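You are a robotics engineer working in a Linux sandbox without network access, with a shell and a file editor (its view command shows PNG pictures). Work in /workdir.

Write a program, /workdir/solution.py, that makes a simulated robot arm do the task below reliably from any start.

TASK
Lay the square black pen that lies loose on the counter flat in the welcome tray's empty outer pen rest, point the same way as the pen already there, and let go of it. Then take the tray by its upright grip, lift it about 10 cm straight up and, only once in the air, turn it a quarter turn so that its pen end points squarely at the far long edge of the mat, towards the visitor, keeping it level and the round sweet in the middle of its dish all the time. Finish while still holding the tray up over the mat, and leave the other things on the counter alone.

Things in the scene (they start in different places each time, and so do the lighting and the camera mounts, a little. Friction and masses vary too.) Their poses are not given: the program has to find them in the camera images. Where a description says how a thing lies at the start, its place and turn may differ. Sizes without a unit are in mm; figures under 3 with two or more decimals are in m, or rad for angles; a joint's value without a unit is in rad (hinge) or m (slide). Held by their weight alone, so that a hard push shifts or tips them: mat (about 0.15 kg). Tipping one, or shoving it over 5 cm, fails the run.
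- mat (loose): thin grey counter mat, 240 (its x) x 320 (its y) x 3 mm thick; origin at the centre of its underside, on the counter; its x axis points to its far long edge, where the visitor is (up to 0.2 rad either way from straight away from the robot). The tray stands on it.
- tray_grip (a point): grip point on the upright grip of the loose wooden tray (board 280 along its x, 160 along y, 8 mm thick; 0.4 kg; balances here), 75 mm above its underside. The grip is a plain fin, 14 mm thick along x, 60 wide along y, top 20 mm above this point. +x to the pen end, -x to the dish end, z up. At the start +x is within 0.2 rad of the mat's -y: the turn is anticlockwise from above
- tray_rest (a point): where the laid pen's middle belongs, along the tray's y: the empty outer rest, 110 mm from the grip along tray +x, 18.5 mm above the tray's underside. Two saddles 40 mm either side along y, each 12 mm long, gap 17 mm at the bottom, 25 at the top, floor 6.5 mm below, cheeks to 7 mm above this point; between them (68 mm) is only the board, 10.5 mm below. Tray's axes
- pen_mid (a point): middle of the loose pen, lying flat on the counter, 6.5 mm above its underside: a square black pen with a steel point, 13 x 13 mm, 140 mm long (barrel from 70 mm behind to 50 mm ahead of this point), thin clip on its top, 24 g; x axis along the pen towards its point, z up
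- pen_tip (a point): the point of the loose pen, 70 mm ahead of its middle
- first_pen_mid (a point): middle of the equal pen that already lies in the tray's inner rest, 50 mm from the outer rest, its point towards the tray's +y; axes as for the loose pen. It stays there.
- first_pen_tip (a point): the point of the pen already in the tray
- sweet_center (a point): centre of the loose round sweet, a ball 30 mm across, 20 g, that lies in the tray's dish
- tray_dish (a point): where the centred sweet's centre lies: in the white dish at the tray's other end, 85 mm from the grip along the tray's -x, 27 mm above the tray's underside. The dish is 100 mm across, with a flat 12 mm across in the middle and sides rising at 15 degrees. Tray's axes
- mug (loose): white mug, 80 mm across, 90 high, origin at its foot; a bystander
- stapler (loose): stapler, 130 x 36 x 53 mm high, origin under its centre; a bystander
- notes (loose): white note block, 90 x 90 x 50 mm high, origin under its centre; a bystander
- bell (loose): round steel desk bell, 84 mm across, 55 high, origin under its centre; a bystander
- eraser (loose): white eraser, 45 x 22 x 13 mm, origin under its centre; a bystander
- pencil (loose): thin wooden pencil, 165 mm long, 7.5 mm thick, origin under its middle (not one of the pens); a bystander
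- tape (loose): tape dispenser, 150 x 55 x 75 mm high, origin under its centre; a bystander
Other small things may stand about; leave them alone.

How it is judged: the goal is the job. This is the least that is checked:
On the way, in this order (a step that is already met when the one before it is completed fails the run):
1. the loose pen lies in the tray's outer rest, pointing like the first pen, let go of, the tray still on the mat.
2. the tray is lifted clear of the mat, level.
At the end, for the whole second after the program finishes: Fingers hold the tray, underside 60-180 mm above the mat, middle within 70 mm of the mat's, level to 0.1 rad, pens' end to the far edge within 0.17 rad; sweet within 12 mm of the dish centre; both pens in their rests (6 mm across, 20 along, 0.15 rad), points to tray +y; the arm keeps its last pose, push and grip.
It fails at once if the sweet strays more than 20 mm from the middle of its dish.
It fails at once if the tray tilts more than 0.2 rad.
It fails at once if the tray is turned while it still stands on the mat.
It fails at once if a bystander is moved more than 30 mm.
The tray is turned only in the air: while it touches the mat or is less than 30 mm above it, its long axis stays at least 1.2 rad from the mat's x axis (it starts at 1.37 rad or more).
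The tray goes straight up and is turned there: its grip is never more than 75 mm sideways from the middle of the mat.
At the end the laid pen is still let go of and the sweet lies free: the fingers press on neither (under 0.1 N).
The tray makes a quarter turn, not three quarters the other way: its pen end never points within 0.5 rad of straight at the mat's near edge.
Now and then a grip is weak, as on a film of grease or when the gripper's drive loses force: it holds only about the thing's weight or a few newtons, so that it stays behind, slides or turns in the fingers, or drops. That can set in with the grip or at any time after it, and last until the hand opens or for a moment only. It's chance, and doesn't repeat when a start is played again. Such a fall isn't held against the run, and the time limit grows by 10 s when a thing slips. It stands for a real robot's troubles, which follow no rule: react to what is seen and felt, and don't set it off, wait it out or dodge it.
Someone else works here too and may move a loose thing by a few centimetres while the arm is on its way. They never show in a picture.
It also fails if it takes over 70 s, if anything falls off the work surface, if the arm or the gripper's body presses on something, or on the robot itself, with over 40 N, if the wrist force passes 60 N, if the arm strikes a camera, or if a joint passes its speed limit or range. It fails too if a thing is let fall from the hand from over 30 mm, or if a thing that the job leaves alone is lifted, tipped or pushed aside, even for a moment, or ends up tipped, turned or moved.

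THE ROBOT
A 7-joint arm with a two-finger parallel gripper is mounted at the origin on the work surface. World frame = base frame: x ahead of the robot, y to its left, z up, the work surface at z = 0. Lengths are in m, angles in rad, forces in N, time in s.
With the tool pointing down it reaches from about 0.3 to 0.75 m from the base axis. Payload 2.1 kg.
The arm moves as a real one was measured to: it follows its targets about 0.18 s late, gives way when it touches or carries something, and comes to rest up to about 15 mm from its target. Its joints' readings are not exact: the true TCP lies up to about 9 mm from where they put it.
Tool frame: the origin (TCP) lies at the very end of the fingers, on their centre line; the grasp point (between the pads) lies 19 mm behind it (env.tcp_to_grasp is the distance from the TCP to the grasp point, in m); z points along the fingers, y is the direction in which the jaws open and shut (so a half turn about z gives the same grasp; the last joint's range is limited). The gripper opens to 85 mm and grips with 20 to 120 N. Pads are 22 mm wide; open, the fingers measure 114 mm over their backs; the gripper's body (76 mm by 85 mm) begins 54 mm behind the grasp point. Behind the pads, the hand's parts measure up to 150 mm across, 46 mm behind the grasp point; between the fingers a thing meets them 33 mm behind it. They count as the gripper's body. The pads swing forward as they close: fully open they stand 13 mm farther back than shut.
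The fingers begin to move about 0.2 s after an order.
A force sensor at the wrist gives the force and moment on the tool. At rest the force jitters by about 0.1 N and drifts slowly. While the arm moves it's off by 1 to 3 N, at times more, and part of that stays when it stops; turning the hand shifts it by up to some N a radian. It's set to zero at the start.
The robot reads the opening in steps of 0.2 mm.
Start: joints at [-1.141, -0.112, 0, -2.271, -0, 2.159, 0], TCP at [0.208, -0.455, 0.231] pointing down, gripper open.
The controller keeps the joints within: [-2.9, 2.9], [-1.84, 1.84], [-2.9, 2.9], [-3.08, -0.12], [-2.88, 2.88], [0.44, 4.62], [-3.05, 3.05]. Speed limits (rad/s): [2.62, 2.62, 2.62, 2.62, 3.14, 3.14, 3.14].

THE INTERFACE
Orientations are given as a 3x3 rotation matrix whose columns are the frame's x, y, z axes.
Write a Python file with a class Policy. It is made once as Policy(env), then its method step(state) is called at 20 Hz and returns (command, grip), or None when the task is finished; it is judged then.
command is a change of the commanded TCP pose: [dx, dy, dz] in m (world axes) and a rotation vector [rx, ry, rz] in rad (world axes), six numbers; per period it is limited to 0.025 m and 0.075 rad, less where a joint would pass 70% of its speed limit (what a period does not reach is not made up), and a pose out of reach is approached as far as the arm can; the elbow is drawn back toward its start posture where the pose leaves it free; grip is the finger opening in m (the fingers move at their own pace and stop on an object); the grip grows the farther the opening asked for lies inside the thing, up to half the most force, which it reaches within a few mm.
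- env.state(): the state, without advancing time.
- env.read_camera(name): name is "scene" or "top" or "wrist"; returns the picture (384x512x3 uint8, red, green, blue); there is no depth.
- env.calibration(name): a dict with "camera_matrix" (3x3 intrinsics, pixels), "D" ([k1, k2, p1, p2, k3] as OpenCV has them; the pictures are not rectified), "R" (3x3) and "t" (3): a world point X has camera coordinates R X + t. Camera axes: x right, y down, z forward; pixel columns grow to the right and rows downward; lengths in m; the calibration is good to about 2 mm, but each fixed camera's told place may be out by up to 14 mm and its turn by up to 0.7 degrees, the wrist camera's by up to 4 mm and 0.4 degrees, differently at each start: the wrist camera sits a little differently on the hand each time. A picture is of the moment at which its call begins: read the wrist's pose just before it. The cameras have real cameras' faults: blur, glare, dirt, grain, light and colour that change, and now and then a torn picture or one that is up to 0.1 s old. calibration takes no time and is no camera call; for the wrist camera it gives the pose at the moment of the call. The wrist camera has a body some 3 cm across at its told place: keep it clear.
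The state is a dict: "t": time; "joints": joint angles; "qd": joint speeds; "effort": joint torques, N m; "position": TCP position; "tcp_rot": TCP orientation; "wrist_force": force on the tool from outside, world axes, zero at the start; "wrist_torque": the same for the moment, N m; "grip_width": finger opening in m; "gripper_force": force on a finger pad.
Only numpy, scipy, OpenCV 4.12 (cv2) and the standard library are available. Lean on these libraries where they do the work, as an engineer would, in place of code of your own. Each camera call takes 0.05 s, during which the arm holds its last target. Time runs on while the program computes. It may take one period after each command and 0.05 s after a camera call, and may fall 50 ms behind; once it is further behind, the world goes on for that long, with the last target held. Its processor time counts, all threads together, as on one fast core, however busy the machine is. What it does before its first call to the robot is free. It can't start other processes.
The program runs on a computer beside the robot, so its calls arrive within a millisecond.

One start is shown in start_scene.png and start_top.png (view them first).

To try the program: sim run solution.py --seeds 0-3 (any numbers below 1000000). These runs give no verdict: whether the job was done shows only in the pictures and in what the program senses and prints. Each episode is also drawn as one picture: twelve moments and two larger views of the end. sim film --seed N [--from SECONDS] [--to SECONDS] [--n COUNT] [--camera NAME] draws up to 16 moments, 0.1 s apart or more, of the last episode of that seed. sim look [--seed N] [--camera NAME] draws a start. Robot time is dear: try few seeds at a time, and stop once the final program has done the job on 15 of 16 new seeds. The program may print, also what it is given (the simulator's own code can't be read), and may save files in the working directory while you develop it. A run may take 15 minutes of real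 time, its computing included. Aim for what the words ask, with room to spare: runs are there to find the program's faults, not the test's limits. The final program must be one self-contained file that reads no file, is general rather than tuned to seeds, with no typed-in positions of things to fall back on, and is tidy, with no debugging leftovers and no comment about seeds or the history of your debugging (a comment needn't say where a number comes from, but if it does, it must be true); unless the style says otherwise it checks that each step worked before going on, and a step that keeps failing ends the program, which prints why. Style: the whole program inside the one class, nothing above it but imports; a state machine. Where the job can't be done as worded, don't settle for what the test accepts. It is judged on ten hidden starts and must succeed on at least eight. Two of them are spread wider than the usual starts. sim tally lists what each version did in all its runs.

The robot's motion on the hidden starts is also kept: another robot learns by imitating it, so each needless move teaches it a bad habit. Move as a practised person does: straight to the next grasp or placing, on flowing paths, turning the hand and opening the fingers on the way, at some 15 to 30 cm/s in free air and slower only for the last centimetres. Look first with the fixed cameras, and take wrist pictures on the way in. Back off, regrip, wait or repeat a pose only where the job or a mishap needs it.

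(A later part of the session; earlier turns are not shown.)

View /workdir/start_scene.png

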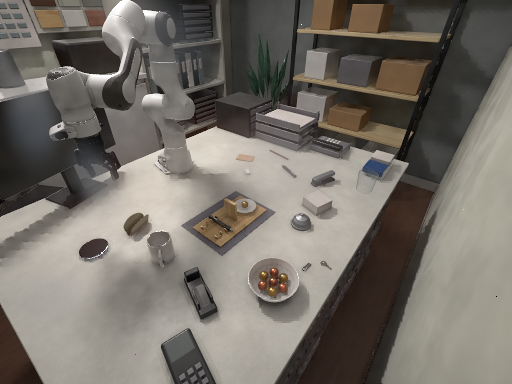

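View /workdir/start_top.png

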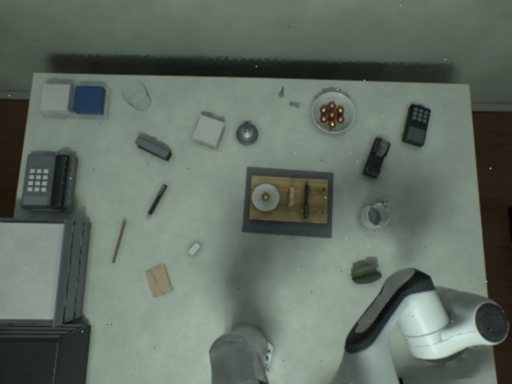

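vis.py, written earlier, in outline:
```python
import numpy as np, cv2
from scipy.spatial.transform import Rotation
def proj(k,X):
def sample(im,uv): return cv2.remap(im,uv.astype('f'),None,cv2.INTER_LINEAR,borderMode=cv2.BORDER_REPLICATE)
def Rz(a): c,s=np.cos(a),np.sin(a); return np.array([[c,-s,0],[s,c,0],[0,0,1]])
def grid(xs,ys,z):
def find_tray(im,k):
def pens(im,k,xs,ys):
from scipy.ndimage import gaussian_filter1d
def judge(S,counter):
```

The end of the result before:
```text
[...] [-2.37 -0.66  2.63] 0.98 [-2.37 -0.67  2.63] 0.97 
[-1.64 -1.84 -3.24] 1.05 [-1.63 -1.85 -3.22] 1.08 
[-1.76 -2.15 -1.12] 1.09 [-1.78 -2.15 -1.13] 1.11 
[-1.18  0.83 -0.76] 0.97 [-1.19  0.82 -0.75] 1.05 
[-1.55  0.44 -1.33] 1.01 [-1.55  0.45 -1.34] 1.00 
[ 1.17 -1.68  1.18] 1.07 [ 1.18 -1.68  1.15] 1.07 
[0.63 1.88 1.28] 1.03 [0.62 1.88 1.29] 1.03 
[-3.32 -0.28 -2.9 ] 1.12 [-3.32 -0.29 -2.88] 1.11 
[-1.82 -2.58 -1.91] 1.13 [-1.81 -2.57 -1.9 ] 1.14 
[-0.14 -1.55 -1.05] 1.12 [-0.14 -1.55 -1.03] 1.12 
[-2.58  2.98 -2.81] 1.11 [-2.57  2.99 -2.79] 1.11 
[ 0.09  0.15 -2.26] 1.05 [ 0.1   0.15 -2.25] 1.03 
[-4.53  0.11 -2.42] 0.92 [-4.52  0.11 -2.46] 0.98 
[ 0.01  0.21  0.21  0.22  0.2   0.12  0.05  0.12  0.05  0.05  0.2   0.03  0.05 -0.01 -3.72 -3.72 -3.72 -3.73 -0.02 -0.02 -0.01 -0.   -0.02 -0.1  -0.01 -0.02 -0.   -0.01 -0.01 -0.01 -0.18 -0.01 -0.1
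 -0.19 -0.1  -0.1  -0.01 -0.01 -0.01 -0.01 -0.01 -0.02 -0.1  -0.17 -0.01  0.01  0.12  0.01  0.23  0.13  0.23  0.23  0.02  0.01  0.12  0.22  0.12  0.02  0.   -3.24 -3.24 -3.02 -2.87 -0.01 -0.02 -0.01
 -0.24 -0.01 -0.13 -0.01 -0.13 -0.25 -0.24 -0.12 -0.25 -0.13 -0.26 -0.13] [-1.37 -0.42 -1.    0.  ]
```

```bash
cd /workdir; cp vis.py probe.py; cat >> probe.py <<'E'
import pickle,time
class Policy:
    def __init__(s,env): s.env=env; s.g=None; s.log=[]; s.pics=[]
    def step(s,st):
        s.st=st
        if s.g is None: s.g=s.run()
        r=next(s.g,None)
        if r is None: pickle.dump((s.log,s.pics,s.tray,s.pen),open('d/probe%d.pkl'%int(abs(s.env.calibration('top')['t'][0])*1e5),'wb'))
        return r
    def pic(s,tag):
        k=s.env.calibration('wrist'); st=s.env.state(); s.pics.append((tag,s.env.read_camera('wrist'),k,st))
    def go(s,goal,T,grip,wait=.7):
        a=s.c.copy(); n=int(T/.05)
        for i in range(1,n+1+int(wait/.05)):
            u=min(1,i/n); c=a+(np.array(goal)-a)*(u**3*(10-15*u+6*u*u)); d=c-s.c; s.c=c
            s.log.append((s.st,c))
            yield [d[0],d[1],d[2],0,0,d[3]],grip
    def run(s):
        e=s.env; s.pic('start')
        im,k=e.read_camera('top'),e.calibration('top')
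        s.tray=tr=find_tray(im,k)[1]
        counter=np.median(np.log(sample(im,proj(k,grid(np.arange(.3,.8,.02),np.arange(-.5,.5,.02),0)))+8.),(0,1))
        b=max((*judge(c[3],counter),*c[:3]) for c in pens(im,k,np.arange(.15,.85,.003),np.arange(.1,.7,.003)))
        yaw=b[4]+(np.pi if b[1]<0 else 0); az=np.arctan2(b[3],b[2]); yaw=(yaw-az+np.pi)%(2*np.pi)-np.pi+az
        s.pen=np.array([b[2],b[3],.0065,yaw])
        R=s.st['tcp_rot']; s.c=np.r_[s.st['position'],np.arctan2(R[1,0],R[0,0])]
        yield from s.go([.48,-.1,.23,(yaw+s.c[3])/2],2,.04,0)
        yield from s.go([b[2],b[3],.18,yaw],2,.04); s.pic('pen')
        for z in (.1,.035): yield from s.go([b[2],b[3],z,yaw],.8,.04); s.pic('pen')
        for d in (.003,.006,0): yield from s.go([b[2],b[3]+d,.035,yaw],.2,.04)
        for d in (.003,.006,0): yield from s.go([b[2],b[3],.035+d,yaw],.2,.04)
        yield from s.go([b[2],b[3],.18,yaw],1,.013,0)
        p=tr[:3]+Rz(tr[3])@[.11,0,0]; y=tr[3]+np.pi/2
        yield from s.go([p[0],p[1],.16,y],2.5,.013); s.pic('tray')
        for z in (.1,.055): yield from s.go([p[0],p[1],z,y],.8,.013); s.pic('tray')
        yield from s.go([p[0],p[1],.14,y],.8,.045,0)
        yield from s.go([tr[0],tr[1],.135,y],.8,.045); s.pic('fin')
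        yield from s.go([tr[0],tr[1],.18,y+1.57],2,.045); s.pic('fin')
E
sim run probe.py --seeds 0-2; cat > t3.py <<'E'
from vis import *
import pickle,glob
np.set_printoptions(precision=1,suppress=True,linewidth=200)
rows=[]
for j,f in enumerate(sorted(glob.glob('d/probe*.pkl'))):
    log,pics,tr,pen=pickle.load(open(f,'rb'))
    rows+= [np.hstack([p[1] for p in pics[1:5]]),np.hstack([p[1] for p in pics[5:9]])]
    if j<2:
      for st,c in log[::(4 if j==0 else 10)]:
        Rd=Rz(c[3])@np.diag([1,-1,-1])
        print('%.2f'%st['t'],c*1e3,(st['position']-c[:3])*1e3,Rotation.from_matrix(st['tcp_rot']@Rd.T).as_rotvec()*1e3,st['wrist_force'],'%.1f'%(st['grip_width']*1e3))
cv2.imwrite('d/a.png',np.vstack(rows)[...,::-1])
E
python3 t3.py; python3 -c "import matplotlib"
```

View /workdir/d/a.png

```text
seed 0: ran (26.4 s)
  peaks (forces smoothed over 0.04 s; joint_speed as a share of its limit): {'wrist_N': 1.7, 'joint_speed': 0.45}
seed 1: ran (26.45 s, 0.05 s of it while the program computed)
  peaks (forces smoothed over 0.04 s; joint_speed as a share of its limit): {'wrist_N': 1.64, 'joint_speed': 0.58}
seed 2: ran (26.45 s, 0.05 s of it while the program computed)
  peaks (forces smoothed over 0.04 s; joint_speed as a share of its limit): {'wrist_N': 1.62, 'joint_speed': 0.45}; upsets: ['pen was moved 19 mm at 3.8 s']
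seed 0 drawn, picture: /workdir/pics/film_21_0.png
seed 1 drawn, picture: /workdir/pics/film_21_1.png
seed 2 drawn, picture: /workdir/pics/film_21_2.png
3 run
0.00 [  208.6  -454.8   232.3 -1140.9] [-0.  -0.1  0. ] [-1.6 -0.7 -0.1] [0. 0. 0.] 85.3
0.30 [  212.9  -449.2   232.2 -1133.9] [-4.3 -5.7  0. ] [-1.7 -0.8 -6.9] [-0.1  0.   0. ] 85.3
0.50 [  229.9  -426.9   232.1 -1106.2] [-18.1 -26.4   0.2] [ -1.8  -0.3 -27.3] [-0.8 -0.4  0.3] 59.0
0.70 [  262.2  -384.7   231.8 -1053.8] [-33.4 -54.2  -1.1] [  0.7   4.2 -43.9] [-1.5 -1.   0.1] 40.0
0.90 [ 306.7 -326.6  231.4 -981.6] [-44.  -74.4  -1.4] [  1.5  11.  -59.8] [-1.2 -1.3 -0.2] 40.0
1.10 [ 357.  -260.8  231.  -899.9] [-46.7 -81.4   0.1] [  0.6   9.9 -67.8] [-0.3 -0.5 -0.1] 40.0
1.30 [ 405.3 -197.7  230.6 -821.4] [-44.5 -75.3   1.3] [ -3.1   8.4 -63.8] [-1.1 -0.1 -0.1] 40.0
1.50 [ 444.3 -146.7  230.3 -758. ] [-41.3 -58.1   0.4] [ -8.5  10.9 -48.5] [ 0.6  1.1 -0.2] 40.0
1.70 [ 469.  -114.4  230.1 -717.8] [-36.5 -35.7   1.5] [-21.3   6.5 -26.5] [-0.2  0.9 -0.1] 40.0
1.90 [ 479.  -101.3  230.  -701.6] [-23.  -13.5   3.2] [-16.6  -1.4  -5.5] [0.2 0.8 0.2] 40.0
2.10 [ 480.   -99.9  230.  -699.9] [-11.    0.7   1.8] [-4.2 -2.7  7.2] [-0.2  0.5  0.2] 40.0
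2.30 [ 479.   -94.2  229.2 -692.9] [-6.3 -1.9  1.3] [ 4.3 -2.2  1.7] [-0.5  0.2  0. ] 40.0
2.50 [ 475.   -71.7  226.1 -665.2] [ -1.5 -21.    4.4] [  8.4  -2.9 -20.7] [-0.8 -0.7  0. ] 40.0
2.70 [ 467.5  -29.1  220.1 -612.8] [  8.7 -44.6   9.8] [  9.6  -1.4 -45.6] [-0.3 -0.3 -0. ] 40.0
2.90 [ 457.2   29.6  211.9 -540.6] [ 16.9 -64.4  10.1] [  9.2  12.5 -64.3] [ 0.2 -1.3  0.5] 40.0
3.10 [ 445.5   96.   202.7 -458.8] [ 21.2 -73.7   9. ] [  0.3  19.3 -70.7] [0.4 0.3 0.4] 40.0
3.30 [ 434.2  159.8  193.8 -380.3] [ 19.8 -69.2   9.6] [ -5.2  16.3 -66.1] [-0.  -0.3 -0.5] 40.0
3.50 [ 425.2  211.3  186.6 -317. ] [ 12.9 -57.5  12. ] [-11.8   4.9 -52. ] [-0.3  0.6 -0.6] 40.0
3.70 [ 419.4  243.9  182.  -276.8] [  2.8 -39.4  10.4] [ -7.1  -2.8 -33.9] [-0.9  0.3  0.4] 40.0
3.90 [ 417.1  257.1  180.2 -260.6] [ -5.5 -20.    4.8] [  0.4  -0.8 -13.2] [-0.9  0.1 -0.7] 40.0
4.10 [ 416.8  258.4  180.  -258.9] [-7.9 -5.5  1.8] [2.  1.7 3.5] [-0.8  0.2 -0. ] 40.0
4.30 [ 416.8  258.4  180.  -258.9] [-6.7 -3.2  1.1] [3.7 3.6 5.8] [-0.6 -0.   0.1] 40.0
4.50 [ 416.8  258.4  180.  -258.9] [-5.8 -4.   1.3] [4.9 4.  5.3] [-0.6 -0.1  0. ] 40.0
4.70 [ 416.8  258.4  180.  -258.9] [-5.9 -3.8  1.5] [5.5 4.  5.6] [-0.9 -0.   0.1] 40.0
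4.95 [ 416.8  258.4  171.7 -258.9] [-6.1 -3.5  9.8] [6.  4.4 5.7] [-0.7  0.   0.1] 40.0
5.15 [ 416.8  258.4  140.  -258.9] [-4.6 -2.6 37.6] [6.3 3.1 5.9] [-1.6 -0.4  0.4] 40.0
5.35 [ 416.8  258.4  108.3 -258.9] [-0.6 -0.6 46.4] [7.  1.6 5.8] [-0.4  0.1  1.4] 40.0
5.55 [ 416.8  258.4  100.  -258.9] [-0.4 -0.6 18.1] [6.4 9.7 5.5] [-0.7  0.1  0.1] 40.0
5.75 [ 416.8  258.4  100.  -258.9] [-0.9  0.1  0.1] [ 7.3 17.7  4.9] [-0.5 -0.2 -0.5] 40.0
5.95 [ 416.8  258.4  100.  -258.9] [-0.7  0.6 -0.7] [ 6.9 16.   5.7] [-0.6 -0.1  0. ] 40.0
6.15 [ 416.8  258.4  100.  -258.9] [-0.7  0.7 -0.9] [ 5.6 15.1  6.6] [-0.6 -0.   0.1] 40.0
6.40 [ 416.8  258.4   96.8 -258.9] [-0.5  0.4  2.1] [ 4.1 14.1  6.5] [-0.7 -0.1  0. ] 40.0
6.60 [ 416.8  258.4   75.  -258.9] [ 0.2  0.6 23.8] [ 4.3 11.5  6.6] [-0.7 -0.1  0.6] 40.0
6.80 [ 416.8  258.4   46.7 -258.9] [ 0.8  0.9 40.4] [7.3 6.5 5.1] [-0.9 -0.2  1. ] 40.0
7.00 [ 416.8  258.4   35.1 -258.9] [-0.3 -0.  23. ] [6.4 8.9 4.7] [-0.8  0.1  0. ] 40.0
7.20 [ 416.8  258.4   35.  -258.9] [-2.1 -0.7  2.2] [ 6.  15.4  4. ] [-0.8  0.  -0.7] 40.0
7.40 [ 416.8  258.4   35.  -258.9] [-2.1 -0.7 -0.3] [ 5.  14.3  4.9] [-0.6 -0.1  0.4] 40.0
7.60 [ 416.8  258.4   35.  -258.9] [-1.9 -0.6 -0.4] [ 3.5 12.5  6.1] [-0.6 -0.1  0.2] 40.0
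7.85 [ 416.8  259.9   35.  -258.9] [-1.6 -2.6 -0.5] [ 1.3 11.   6.6] [-0.6 -0.1  0. ] 40.0
8.05 [ 416.8  261.4   35.  -258.9] [-1.8 -3.6 -0.6] [ 0.1 10.1  8.5] [-0.5  0.1 -0. ] 40.0
8.25 [ 416.8  261.4   35.  -258.9] [-2.6 -2.4 -0.7] [-1.2  9.2 11.2] [-0.7 -0.2  0.3] 40.0
8.45 [ 416.8  261.4   35.  -258.9] [-2.4 -2.6 -0.8] [-2.7  8.3 11.9] [-0.7  0.   0.4] 40.0
8.65 [ 416.8  261.8   35.  -258.9] [-2.1 -3.3 -0.8] [-4.1  7.3 11.8] [-0.7 -0.3  0. ] 40.0
8.85 [ 416.8  264.4   35.  -258.9] [-2.2 -5.9 -0.9] [-5.2  6.4 12.8] [-0.7 -0.1 -0. ] 40.0
9.05 [ 416.8  264.4   35.  -258.9] [-3.  -4.4 -0.9] [-6.1  5.6 15.4] [-0.9 -0.3  0.1] 40.0
9.25 [ 416.8  264.4   35.  -258.9] [-3.1 -4.2 -0.9] [-7.2  4.9 16.4] [-0.8 -0.1  0.2] 40.0
9.45 [ 416.8  264.4   35.  -258.9] [-2.8 -4.7 -1. ] [-8.2  4.2 16. ] [-0.7 -0.1  0.1] 40.0
9.65 [ 416.8  258.4   35.  -258.9] [-2.7  1.  -1. ] [-9.3  3.7 16.1] [-0.8 -0.2  0.2] 40.0
9.85 [ 416.8  258.4   35.  -258.9] [-0.8 -2.  -1.1] [-10.7   2.9   9.7] [-0.6 -0.1  0.4] 40.0
10.05 [ 416.8  258.4   35.  -258.9] [ 0.  -3.4 -1.1] [-11.5   2.4   7.1] [-0.8 -0.2  0.1] 40.0
10.25 [ 416.8  258.4   35.  -258.9] [-0.2 -3.2 -1.1] [-12.    2.2   7.6] [-1.  -0.1  0.3] 40.0
10.45 [ 416.8  258.4   37.7 -258.9] [-0.3 -3.  -3.8] [-12.2   2.2   7.1] [-0.7 -0.   0.1] 40.0
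10.65 [ 416.8  258.4   38.  -258.9] [-0.3 -3.  -4.2] [-12.2   2.3   5.9] [-0.7 -0.   0.2] 40.0
10.85 [ 416.8  258.4   38.  -258.9] [-0.3 -3.  -4.2] [-12.3   2.3   5.1] [-0.8 -0.1  0.1] 40.0
11.05 [ 416.8  258.4   38.  -258.9] [-0.4 -2.9 -4.2] [-12.4   2.3   4.4] [-0.7 -0.   0.2] 40.0
11.25 [ 416.8  258.4   39.5 -258.9] [-0.4 -2.9 -5.7] [-12.5   2.3   3.7] [-0.7 -0.1  0.1] 40.0
11.45 [ 416.8  258.4   41.  -258.9] [ 0.  -2.7 -6.5] [-11.8   1.    2.9] [-0.8 -0.1 -0.2] 40.0
11.65 [ 416.8  258.4   41.  -258.9] [ 1.  -2.  -4.6] [-9.8 -2.5  2.2] [-0.7  0.1  0.4] 40.0
11.85 [ 416.8  258.4   41.  -258.9] [ 1.1 -1.9 -4.2] [-9.6 -3.1  1.7] [-0.7 -0.1  0.1] 40.0
12.05 [ 416.8  258.4   40.4 -258.9] [ 1.2 -1.9 -3.6] [-9.7 -3.1  1.3] [-0.8 -0.  -0. ] 40.0
12.25 [ 416.8  258.4   35.  -258.9] [ 1.2 -2.   1.8] [-9.8 -3.2  0.8] [-0.6  0.   0. ] 40.0
12.45 [ 416.8  258.4   35.  -258.9] [ 1.2 -2.   1.8] [-10.   -3.4   0.8] [-0.7 -0.1  0.1] 40.0
12.65 [ 416.8  258.4   35.  -258.9] [ 1.2 -1.9  1.8] [-10.1  -3.4   0.5] [-0.6 -0.   0.1] 40.0
12.85 [ 416.8  258.4   35.  -258.9] [ 1.1 -1.9  1.8] [-10.2  -3.4   0.1] [-0.7 -0.   0.1] 40.0
13.05 [ 416.8  258.4   43.4 -258.9] [ 1.1 -1.9 -6.6] [-10.2  -3.4  -0.3] [-0.7 -0.1  0.1] 40.0
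13.25 [ 416.8  258.4   81.  -258.9] [  1.8  -1.5 -42.6] [-8.8 -5.5 -1. ] [-0.7  0.  -0.9] 19.3
13.45 [ 416.8  258.4  134.  -258.9] [  3.6  -1.4 -71.1] [-10.8  -6.8  -3.8] [-0.9  0.5 -0.5] 13.0
13.65 [ 416.8  258.4  171.6 -258.9] [  6.8  -0.5 -54.3] [-12.9 -12.9  -7.4] [-1.   0.1 -0.1] 13.0
13.85 [ 416.8  258.4  180.  -258.9] [  5.8  -1.2 -14. ] [-11.4 -21.7  -9.8] [-1.1  0.   1.7] 13.0
14.05 [ 417.3  255.9  179.9 -258.3] [2.8 0.1 1. ] [-11.1 -23.8 -10.9] [-1.   0.1  0.8] 13.0
14.25 [ 420.2  240.9  179.4 -254.1] [ 0.1 13.2  1.2] [-12.5 -21.2 -18.5] [-0.9  0.2  0. ] 13.0
14.45 [ 426.8  207.   178.1 -244.8] [-2.1 37.8  2. ] [-13.1 -17.6 -28.4] [-1.1  0.8  0.1] 13.0
14.65 [ 437.2  153.4  176.2 -229.9] [-3.5 63.1 -0.1] [-16.   -6.8 -38.6] [-1.1  0.8  0.2] 13.0
14.85 [ 450.8   83.5  173.7 -210.6] [-5.6 80.7 -0.5] [-14.2   5.8 -52. ] [-1.2  0.9 -0.4] 13.0
15.05 [ 466.4    3.5  170.7 -188.5] [-8.6 91.   1.7] [ -5.4  13.2 -64. ] [-1.2 -0.   0.8] 13.0
15.25 [ 482.3  -78.6  167.8 -165.9] [-13.6  92.8   4.2] [  2.9   8.5 -68.9] [-0.1  0.6  0. ] 13.0
15.45 [ 497.1 -154.5  165.  -144.9] [-23.3  87.    6.6] [  5.7  -3.1 -64.8] [-0.5  0.4  0.8] 13.0
15.65 [ 509.2 -216.9  162.8 -127.7] [-25.   73.    8.8] [ -6.3 -11.3 -55.5] [-0.2 -1.5 -0. ] 13.0
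15.85 [ 517.7 -260.8  161.2 -115.6] [-20.   53.8   7.4] [-13.6 -18.6 -47.9] [-0.4 -0.4 -0. ] 13.0
16.05 [ 522.4 -284.9  160.3 -108.9] [-15.4  30.8   4.4] [-19.9 -13.1 -39.2] [-0.6 -1.2  0.1] 13.0
16.25 [ 523.9 -292.4  160.  -106.8] [-10.7  10.6   2.3] [-23.6  -6.5 -30.1] [-0.5 -1.1  0. ] 13.0
16.45 [ 523.9 -292.8  160.  -106.7] [-6.5  2.1  1.1] [-23.4  -3.2 -23.5] [-0.9 -0.5  0. ] 13.0
16.65 [ 523.9 -292.8  160.  -106.7] [-3.9  3.   1. ] [-18.3  -5.1 -20.9] [-0.8 -0.   0.2] 13.0
16.85 [ 523.9 -292.8  160.  -106.7] [-2.7  4.1  0.7] [-13.2  -7.7 -20. ] [-0.8 -0.   0.2] 13.0
17.05 [ 523.9 -292.8  159.9 -106.7] [-2.2  4.5  0.4] [ -8.4  -9.8 -20.4] [-0.7 -0.4  0.2] 13.0
17.30 [ 523.9 -292.8  149.2 -106.7] [-1.7  5.3 10.5] [ -3.3 -11.8 -20.5] [-1.  -0.3  0.1] 13.0
17.50 [ 523.9 -292.8  123.  -106.7] [-2.4  6.3 31.9] [  2.8  -6.7 -20.4] [-1.   0.   0.8] 13.0
17.70 [ 523.9 -292.8  102.9 -106.7] [-1.1  4.8 31.8] [  1.5   0.7 -20. ] [-1.4 -0.1  0.5] 13.0
17.90 [ 523.9 -292.8  100.  -106.7] [0.1 3.1 8.9] [ -1.5   8.4 -18.9] [-0.6  0.3 -0.7] 13.0
18.10 [ 523.9 -292.8  100.  -106.7] [0.5 3.1 0. ] [  0.7   9.4 -19. ] [-0.8 -0.1 -0.2] 13.0
18.30 [ 523.9 -292.8  100.  -106.7] [ 1.1  3.2 -0.3] [  3.8   6.2 -19.9] [-0.5 -0.3  0.3] 13.0
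18.50 [ 523.9 -292.8  100.  -106.7] [ 1.5  3.7 -0.6] [  7.3   4.1 -20.3] [-0.9 -0.4  0.3] 13.0
18.75 [ 523.9 -292.8   95.3 -106.7] [1.6 3.8 3.7] [  8.8   3.2 -18.2] [-0.8 -0.2  0.2] 13.0
18.95 [ 523.9 -292.8   77.5 -106.7] [ 2.1  3.8 21.1] [  9.2   1.1 -16.3] [-0.7 -0.1  0.5] 13.0
19.15 [ 523.9 -292.8   59.7 -106.7] [ 2.3  3.7 28.3] [  8.5  -1.1 -16.4] [-0.9 -0.5  0.9] 13.0
19.35 [ 523.9 -292.8   55.  -106.7] [ 1.4  3.8 12.1] [  8.    2.1 -16.2] [-0.9 -0.4 -0.9] 13.0
19.55 [ 523.9 -292.8   55.  -106.7] [1.  3.9 1.4] [  8.3   4.3 -14.9] [-0.8 -0.1 -0.5] 13.0
19.75 [ 523.9 -292.8   55.  -106.7] [1.3 3.7 1.1] [  8.1   3.  -12.7] [-0.8 -0.1  0.1] 13.0
19.95 [ 523.9 -292.8   55.  -106.7] [1.3 3.5 1. ] [  8.3   2.9 -10.6] [-0.8 -0.2  0.4] 13.0
20.20 [ 523.9 -292.8   59.1 -106.7] [ 1.2  3.5 -3.3] [ 8.7  2.8 -8.2] [-0.6 -0.1  0.4] 13.0
20.40 [ 523.9 -292.8   87.6 -106.7] [  1.5   3.1 -30.9] [ 7.8  1.5 -6.1] [-0.9 -0.  -0.4] 26.3
20.60 [ 523.9 -292.8  124.7 -106.7] [  3.9   1.9 -50.1] [ 2.9 -8.  -1.4] [-0.3 -0.2 -1.1] 45.0
20.80 [ 523.9 -292.8  139.8 -106.7] [  4.6   2.3 -26. ] [  3.6 -14.3   3.6] [-0.9 -0.6  0.7] 45.0
21.00 [ 524.5 -287.4  139.8 -106.7] [ 2.7 -2.3  0.5] [  3.7 -19.7   6.2] [-1.2 -0.3  1.3] 45.0
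21.20 [ 528.4 -250.8  138.1 -106.7] [ -0.3 -35.2   4. ] [  5.7 -18.    6.8] [-1.  -1.1  0.7] 45.0
21.40 [ 533.5 -203.1  135.9 -106.7] [  1.4 -55.8   1.4] [15.  -8.2  6.7] [-0.9 -0.8 -0.2] 45.0
21.60 [ 535.6 -183.6  135.  -106.7] [  7.3 -24.5  -2.1] [21.6  3.2 12.6] [-0.3  1.   0.1] 45.0
21.80 [ 535.6 -183.4  135.  -106.7] [ 9.3  4.3 -1.8] [20.   4.6 14.9] [-0.5  1.4  0.2] 45.0
22.00 [ 535.6 -183.4  135.  -106.7] [ 7.2  4.7 -0.9] [18.5  3.8 10.6] [-1.  -0.   0.5] 45.0
22.20 [ 535.6 -183.4  135.  -106.7] [ 6.7  4.1 -1.1] [18.2  3.8  9.6] [-0.7 -0.1  0.2] 45.0
22.45 [ 535.6 -183.4  135.1 -104.9] [ 6.7  4.1 -1.2] [18.2  3.8  7.8] [-0.7 -0.   0.2] 45.0
22.65 [ 535.6 -183.4  136.2  -65. ] [ 6.7  4.  -2.4] [ 18.1   4.2 -32.3] [-0.8 -0.2  0.2] 45.0
22.85 [ 535.6 -183.4  139.7   55.8] [ 6.6  3.1 -5.3] [  12.9    5.5 -140.4] [-0.5  0.2 -0. ] 45.0
23.05 [ 535.6 -183.4  145.6  262.5] [ 7.2  2.3 -8.6] [   8.     2.6 -250.6] [-1.5 -0.5  0.5] 45.0
23.25 [ 535.6 -183.4  153.3  532.1] [  9.1   2.7 -11.2] [   5.6   -5.5 -333.7] [-0.9 -0.4  0.2] 45.0
23.45 [ 535.6 -183.4  161.7  824.5] [  8.9   3.1 -12.7] [   5.7   -8.7 -373.8] [-1.4 -0.5  0.2] 45.0
23.65 [ 535.6 -183.4  169.4 1094. ] [  7.4   3.7 -12.2] [   6.4   -9.3 -361.2] [-1.4 -1.  -0.3] 45.0
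23.85 [ 535.6 -183.4  175.3 1300.7] [  5.8   4.3 -10.4] [   7.1   -9.9 -299. ] [-0.6 -0.6  0.4] 45.0
24.05 [ 535.6 -183.4  178.8 1421.5] [ 4.4  4.6 -8. ] [   7.   -10.2 -203.9] [-1.2 -0.6 -0.2] 45.0
24.25 [ 535.6 -183.4  179.9 1461.4] [ 3.4  4.6 -5.7] [   6.3  -10.1 -106.4] [-0.4 -1.   0.3] 45.0
24.45 [ 535.6 -183.4  180.  1463.3] [ 3.1  4.7 -4.6] [  5.8 -10.  -48.1] [-0.9 -1.4  0.1] 45.0
24.65 [ 535.6 -183.4  180.  1463.3] [ 2.9  4.7 -4.6] [  5.8  -9.7 -33. ] [-1.  -1.1  0.2] 45.0
24.85 [ 535.6 -183.4  180.  1463.3] [ 2.9  4.7 -4.6] [  5.8  -9.6 -29.6] [-0.9 -1.2  0. ] 45.0
0.00 [  208.6  -454.8   232.2 -1140.6] [-0.  -0.1  0. ] [-1.7 -0.7 -0.3] [0. 0. 0.] 85.3
0.65 [ 244.3 -408.2  232.  -853.5] [-23.9 -39.7  -0.3] [  -1.     0.9 -229.2] [-1.1 -0.4  0.2] 43.9
1.15 [ 357.  -260.8  231.    52.9] [-46.  -80.7   0. ] [  -9.5   15.2 -534.9] [-0.4 -1.1  1.3] 40.0
1.65 [ 458.6 -128.   230.2  870.1] [-39.5 -45.7   1.1] [ -25.3    4.8 -602.2] [-0.   1.  -0.2] 40.0
2.15 [ 480.   -99.9  230.  1042.7] [-10.3   1.3   1.3] [ -11.6   -2.6 -331.3] [ 0.   0.5 -0.1] 40.0
2.65 [ 496.6  -44.5  223.4 1329.7] [-19.3 -37.9   5.8] [  -2.    -0.6 -507. ] [-0.4 -0.4 -0.2] 40.0
3.15 [ 548.8  130.5  202.7 2236.2] [-36.9 -83.7  14.1] [   4.2   -4.  -818.1] [ 0.2 -0.7  0.8] 40.0
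3.65 [ 595.9  288.3  183.9 3053.3] [-32.2 -56.5  11.5] [  13.6  -16.4 -882. ] [-0.1 -0.3 -0. ] 40.0
4.15 [ 605.9  321.6  180.  3225.7] [-12.1  -1.5   0.1] [  15.8    2.5 -606.4] [-0.7  0.7  0.1] 40.0
4.65 [ 605.9  321.6  180.  3225.7] [-2.7 -3.3 -0.8] [  -2.4  -15.9 -566.8] [-0.3 -0.1  0.2] 40.0
5.20 [ 605.9  321.6  140.  3225.7] [-2.8 -3.9 34.4] [ -10.2  -12.  -565.4] [-0.5  0.   0.5] 40.0
5.70 [ 605.9  321.6  100.  3225.7] [-0.1 -1.9  2.6] [ -15.9   -0.7 -563.9] [-0.1  0.  -0.9] 40.0
6.20 [ 605.9  321.6  100.  3225.7] [ 0.4 -0.9 -2.8] [ -13.9   -0.8 -563.9] [-0.2  0.2  0.2] 40.0
6.75 [ 605.9  321.6   60.  3225.7] [ 0.9 -1.2 34.1] [ -13.6   -3.6 -563.9] [0.1 0.3 1.2] 40.0
7.25 [ 605.9  321.6   35.  3225.7] [-1.4 -2.2  0.3] [ -15.5    0.8 -563.1] [-0.6 -0.1 -0.8] 40.0
7.75 [ 605.9  321.6   35.  3225.7] [-1.2 -1.6 -1.5] [ -13.6    0.  -563.1] [-0.6  0.1  0. ] 40.0
8.30 [ 605.9  324.6   35.  3225.7] [-2.5 -2.3 -1.8] [ -13.8    0.4 -562.6] [-0.5  0.2  0.2] 40.0
8.80 [ 605.9  327.3   35.  3225.7] [-2.4 -5.3 -2.1] [ -14.2    0.3 -563.2] [-0.4 -0.1  0.1] 40.0
9.30 [ 605.9  327.6   35.  3225.7] [-4.  -2.9 -2.2] [ -14.5    0.6 -562.4] [-0.3 -0.1  0. ] 40.0
9.80 [ 605.9  321.6   35.  3225.7] [-2.9  1.3 -2.3] [ -14.8   -0.1 -562.8] [-0.3 -0.   0.1] 40.0
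10.30 [ 605.9  321.6   35.  3225.7] [-1.1 -1.8 -2.4] [ -14.6   -0.3 -562.9] [-0.3 -0.   0. ] 40.0
10.80 [ 605.9  321.6   38.  3225.7] [-0.3 -1.3 -3.1] [ -11.9   -2.2 -563. ] [-0.4  0.   0.3] 40.0
11.30 [ 605.9  321.6   39.5 3225.7] [-0.  -1.2 -3.9] [ -11.3   -2.9 -563. ] [-0.4  0.   0.1] 40.0
11.80 [ 605.9  321.6   41.  3225.7] [ 1.  -0.7 -2.6] [  -8.5   -5.9 -563. ] [-0.5  0.2  0.1] 40.0
12.30 [ 605.9  321.6   35.  3225.7] [ 1.1 -0.7  3.4] [  -8.6   -6.  -563. ] [-0.3  0.1  0.2] 40.0
12.80 [ 605.9  321.6   35.  3225.7] [ 1.  -0.7  3.3] [  -8.8   -6.  -562.9] [-0.1  0.1  0. ] 40.0
13.30 [ 605.9  321.6   81.  3225.7] [  1.7  -0.4 -40.8] [  -7.   -8. -563.] [-0.5  0.4 -0.8] 19.3
13.80 [ 605.9  321.6  178.8 3225.7] [  3.3  -0.8 -29. ] [  -1.9  -18.6 -565.3] [-0.5 -0.4  1.2] 13.0
14.30 [ 603.   306.6  179.4 3112.1] [ 3.1 11.2  2.7] [  -3.6  -15.5 -456.7] [-0.3  0.7  0. ] 13.0
14.80 [ 583.5  203.4  175.  2328.8] [23.3 59.2 -0.9] [-17.6   3.8 -62.8] [-0.6  0.9  0.2] 13.0
15.30 [ 551.5   33.5  167.8 1040.2] [31.1 72.6  2.7] [-24.1  15.4 484.3] [-0.7  0.9  0.8] 13.0
15.80 [ 525.2 -105.6  161.9  -15.5] [17.4 43.9  1.7] [ -8.7  19.3 785.4] [0.2 0.7 1.3] 13.0
16.30 [ 516.9 -149.3  160.  -346.6] [4.4 3.3 0.6] [-10.4  17.6 524.7] [0.2 0.2 0.5] 13.0
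16.80 [ 516.9 -149.6  160.  -348.8] [ 3.  -2.1 -0.3] [ -6.7  15.1 434.3] [-0.1  0.2  0.1] 13.0
17.35 [ 516.9 -149.6  149.2 -348.8] [ 3.4 -1.2  9.6] [ -1.2  12.2 430. ] [0.  0.4 0.2] 13.0
17.85 [ 516.9 -149.6  100.1 -348.8] [-0.6 -0.7 21.1] [ -9.6   9.9 429.9] [-0.3  0.5  0.2] 13.0
18.35 [ 516.9 -149.6  100.  -348.8] [-0.4 -1.   0.6] [ -8.4  13.3 428.2] [0.1 0.2 0.2] 13.0
18.90 [ 516.9 -149.6   87.6 -348.8] [ 0.1 -0.  12.5] [ -3.2   9.8 427.5] [-0.   0.3  0.1] 13.0
19.40 [ 516.9 -149.6   55.  -348.8] [-0.5 -0.4 12.5] [ -7.5  10.4 428.9] [-0.2  0.3 -0.4] 13.0
19.90 [ 516.9 -149.6   55.  -348.8] [-0.6 -0.2  1.3] [ -4.8  10.5 428.5] [-0.2  0.3  0.3] 13.0
20.45 [ 516.9 -149.6   87.6 -348.8] [  0.    0.4 -30.8] [ -1.4   7.1 427.4] [-0.2  0.2 -0.4] 26.3
20.95 [ 517.  -149.3  140.  -348.8] [  4.1   2.8 -10.6] [  5.9 -17.5 423.7] [ 0.3 -0.2  1.3] 45.0
21.45 [ 547.7  -64.8  135.9 -348.8] [-20.5 -49.3   4.7] [ 10.6 -18.7 422.2] [-0.9 -1.2  0.1] 45.0
21.95 [ 554.5  -46.2  135.  -348.8] [-4.6  7.   1.3] [ 11.5 -17.6 427.1] [ 0.1 -0.1  0.1] 45.0
22.50 [ 554.5  -46.2  135.1 -347. ] [-3.9  5.6  1.3] [ 11.  -18.1 422.5] [-0.2  0.1  0.1] 45.0
23.00 [554.5 -46.2 142.3 -92.7] [-3.3  4.1 -4.8] [  5.9 -15.1 217.2] [-0.6 -0.   0.3] 45.0
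23.50 [554.5 -46.2 161.7 582.4] [  0.8   5.7 -14.8] [  5.5 -10.2  41.8] [-0.3  0.1  0.5] 45.0
24.00 [ 554.5  -46.2  177.4 1130.3] [  1.2   5.4 -10.3] [  6.7 -10.4 161.3] [-0.5 -0.3 -0. ] 45.0
24.50 [ 554.5  -46.2  180.  1221.2] [ 0.8  4.9 -5.3] [  5.5 -10.  367. ] [-0.3  0.   0.2] 45.0
25.00 [ 554.5  -46.2  180.  1221.2] [ 0.7  5.  -5.3] [  5.5  -9.7 386.2] [-0.4  0.3  0.2] 45.0
Traceback (most recent call last):
  File "<string>", line 1, in <module>
    import matplotlib
ModuleNotFoundError: No module named 'matplotlib'
```

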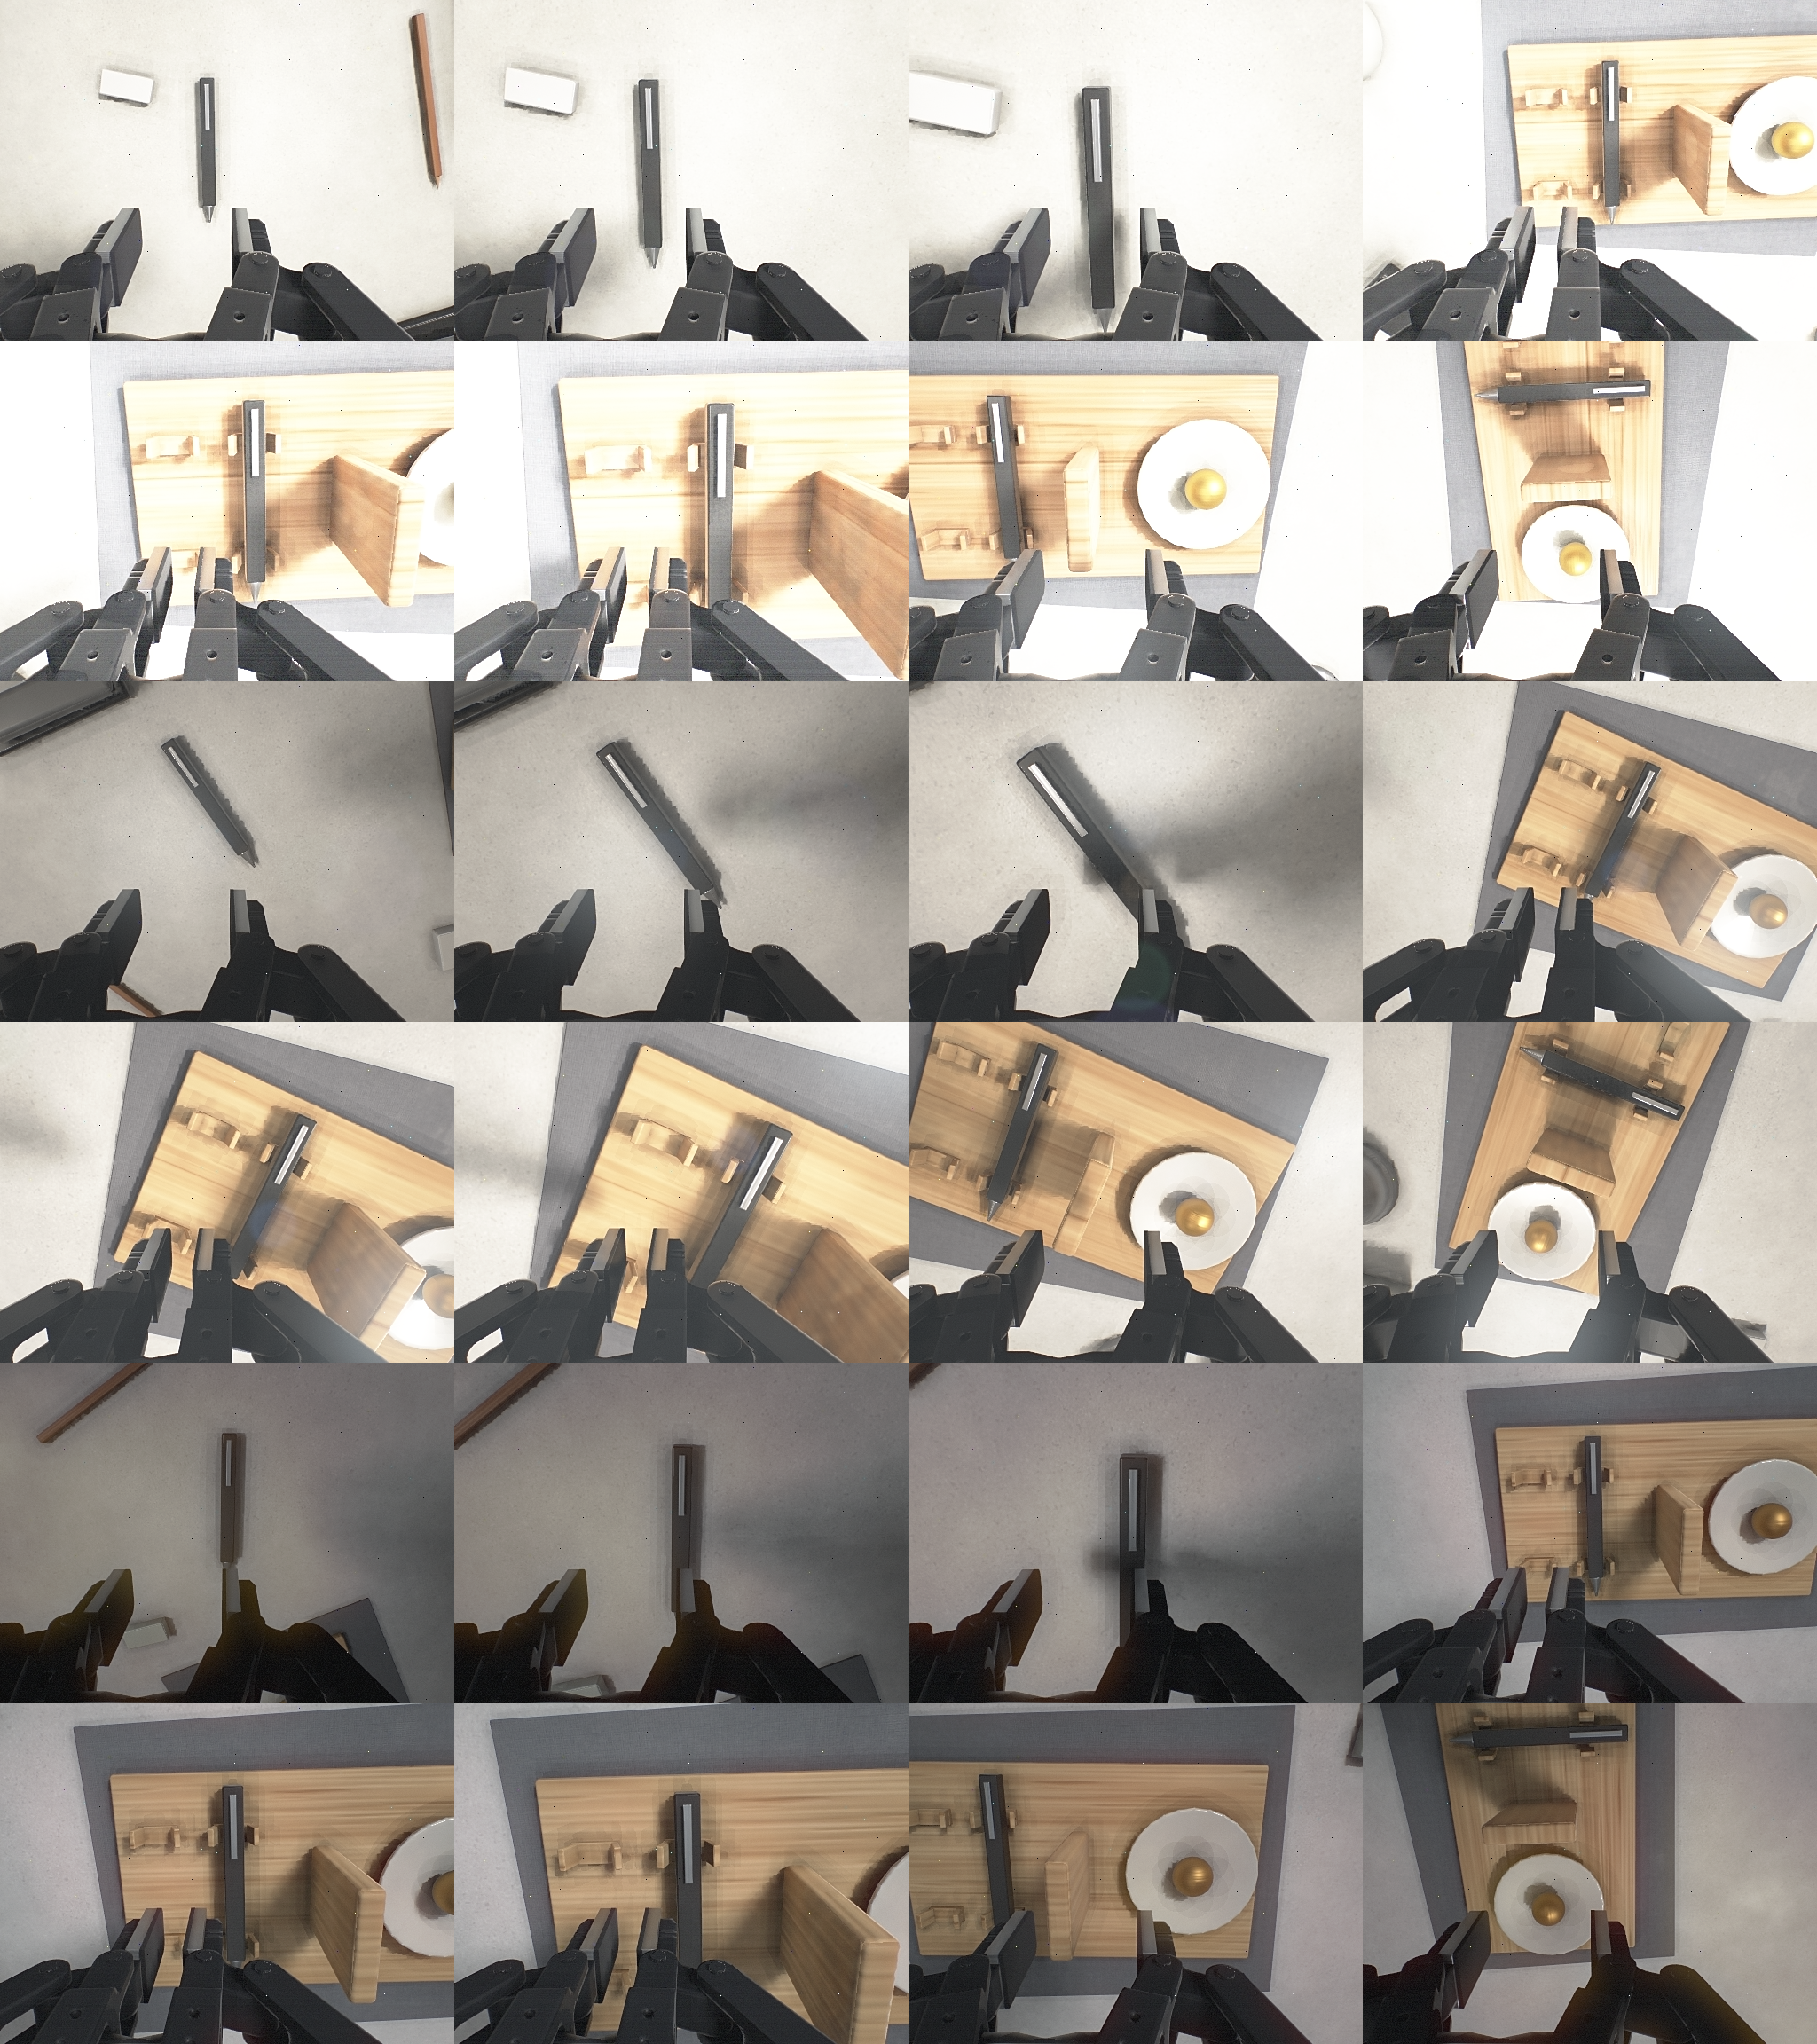

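```bash
cd /workdir; cat > t4.py <<'E'
from vis import *
import pickle,glob
np.set_printoptions(precision=1,suppress=True,linewidth=200)
segs=[]
for s in (1,-1):
    segs+=[((-.135,s*.08,.008),(.135,s*.08,.008),(0,-s,0)),((s*.14,-.075,.008),(s*.14,.075,.008),(-s,0,0))]
out=[]
for f in sorted(glob.glob('d/probe*.pkl')):
    log,pics,tr,pen=pickle.load(open(f,'rb'))
    for i in (4,5,6,7,8):
        _,im,k,st=pics[i]; L=np.log(im.astype('f')+20)
        tr,rr=fit(cv2.GaussianBlur(L[...,0]-L[...,2],(0,0),2),k,segs,tr,[0,1,3],[30,10])
        tr,rr=fit(L[...,0].copy(),k,segs,tr,[0,1,2,3],[8,4,3]); print(tr*1e3,(abs(rr)<1).mean())
        if i==5:
            G=grid(np.arange(.04,.145,.00025),np.arange(-.085,.085,.00025),.025)@Rz(tr[3]).T+tr[:3]
            r=sample(im,proj(k,G)); out.append(r)
            g=r.mean(-1); pr=g[:,100:220].mean(1); c=60+pr[60:100].argmax()
            d=gaussian_filter1d(pr,2,order=1); print('across',[(c-j+f_(d[c-j:c-j+n]))*.25+40 for j,n,f_ in((45,35,np.argmin),(18,18,np.argmax),(0,18,np.argmin),(-12,30,np.argmax))])
            d=gaussian_filter1d(g[c-3:c+3].mean(0),2,order=1); print('along',[(a+f_(d[a:b]))*.25-85 for a,b,f_ in((35,75,np.argmin),(60,110,np.argmax),(200,320,np.argmin),(500,560,np.argmax))])
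cv2.imwrite('d/a.png',np.hstack(out)[...,::-1])
E
python3 t4.py
```

View /workdir/d/a.png

```text
[  532.8  -192.3     4.9 -1664. ] 0.6904761904761905
[  532.5  -190.9     5.  -1664.9] 0.5952380952380952
across [np.float64(53.5), np.float64(56.75), np.float64(61.0), np.float64(65.75)]
along [np.float64(-66.5), np.float64(-61.5), np.float64(-20.75), np.float64(54.0)]
[  532.6  -190.2     4.4 -1669.2] 0.5666666666666667
[  535.2  -192.2     6.9 -1663.6] 0.6976190476190476
[  534.4  -191.4     5.7 -1664.9] 0.6904761904761905
[  550.    -52.5     3.5 -1908.2] 0.8023809523809524
[  549.6   -51.4     4.  -1907.3] 0.5714285714285714
across [np.float64(47.25), np.float64(57.25), np.float64(61.25), np.float64(66.75)]
along [np.float64(-71.5), np.float64(-66.0), np.float64(-25.75), np.float64(40.5)]
[  549.1   -50.7     3.7 -1906.5] 0.49047619047619045
[  551.6   -51.3     4.4 -1906.3] 0.7119047619047619
[  548.9   -52.4     3.1 -1909.2] 0.6666666666666666
[  436.9    54.3     4.  -1418.9] 0.65
[  438.3    40.3     4.2 -1418.2] 0.6476190476190476
across [np.float64(53.5), np.float64(57.75), np.float64(61.5), np.float64(69.75)]
along [np.float64(-72.0), np.float64(-66.75), np.float64(-26.0), np.float64(49.0)]
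[  438.     40.5     3.2 -1422.5] 0.5
[  440.8    40.7     5.8 -1417.4] 0.780952380952381
[  443.2    44.9     4.9 -1420.5] 0.6571428571428571
```

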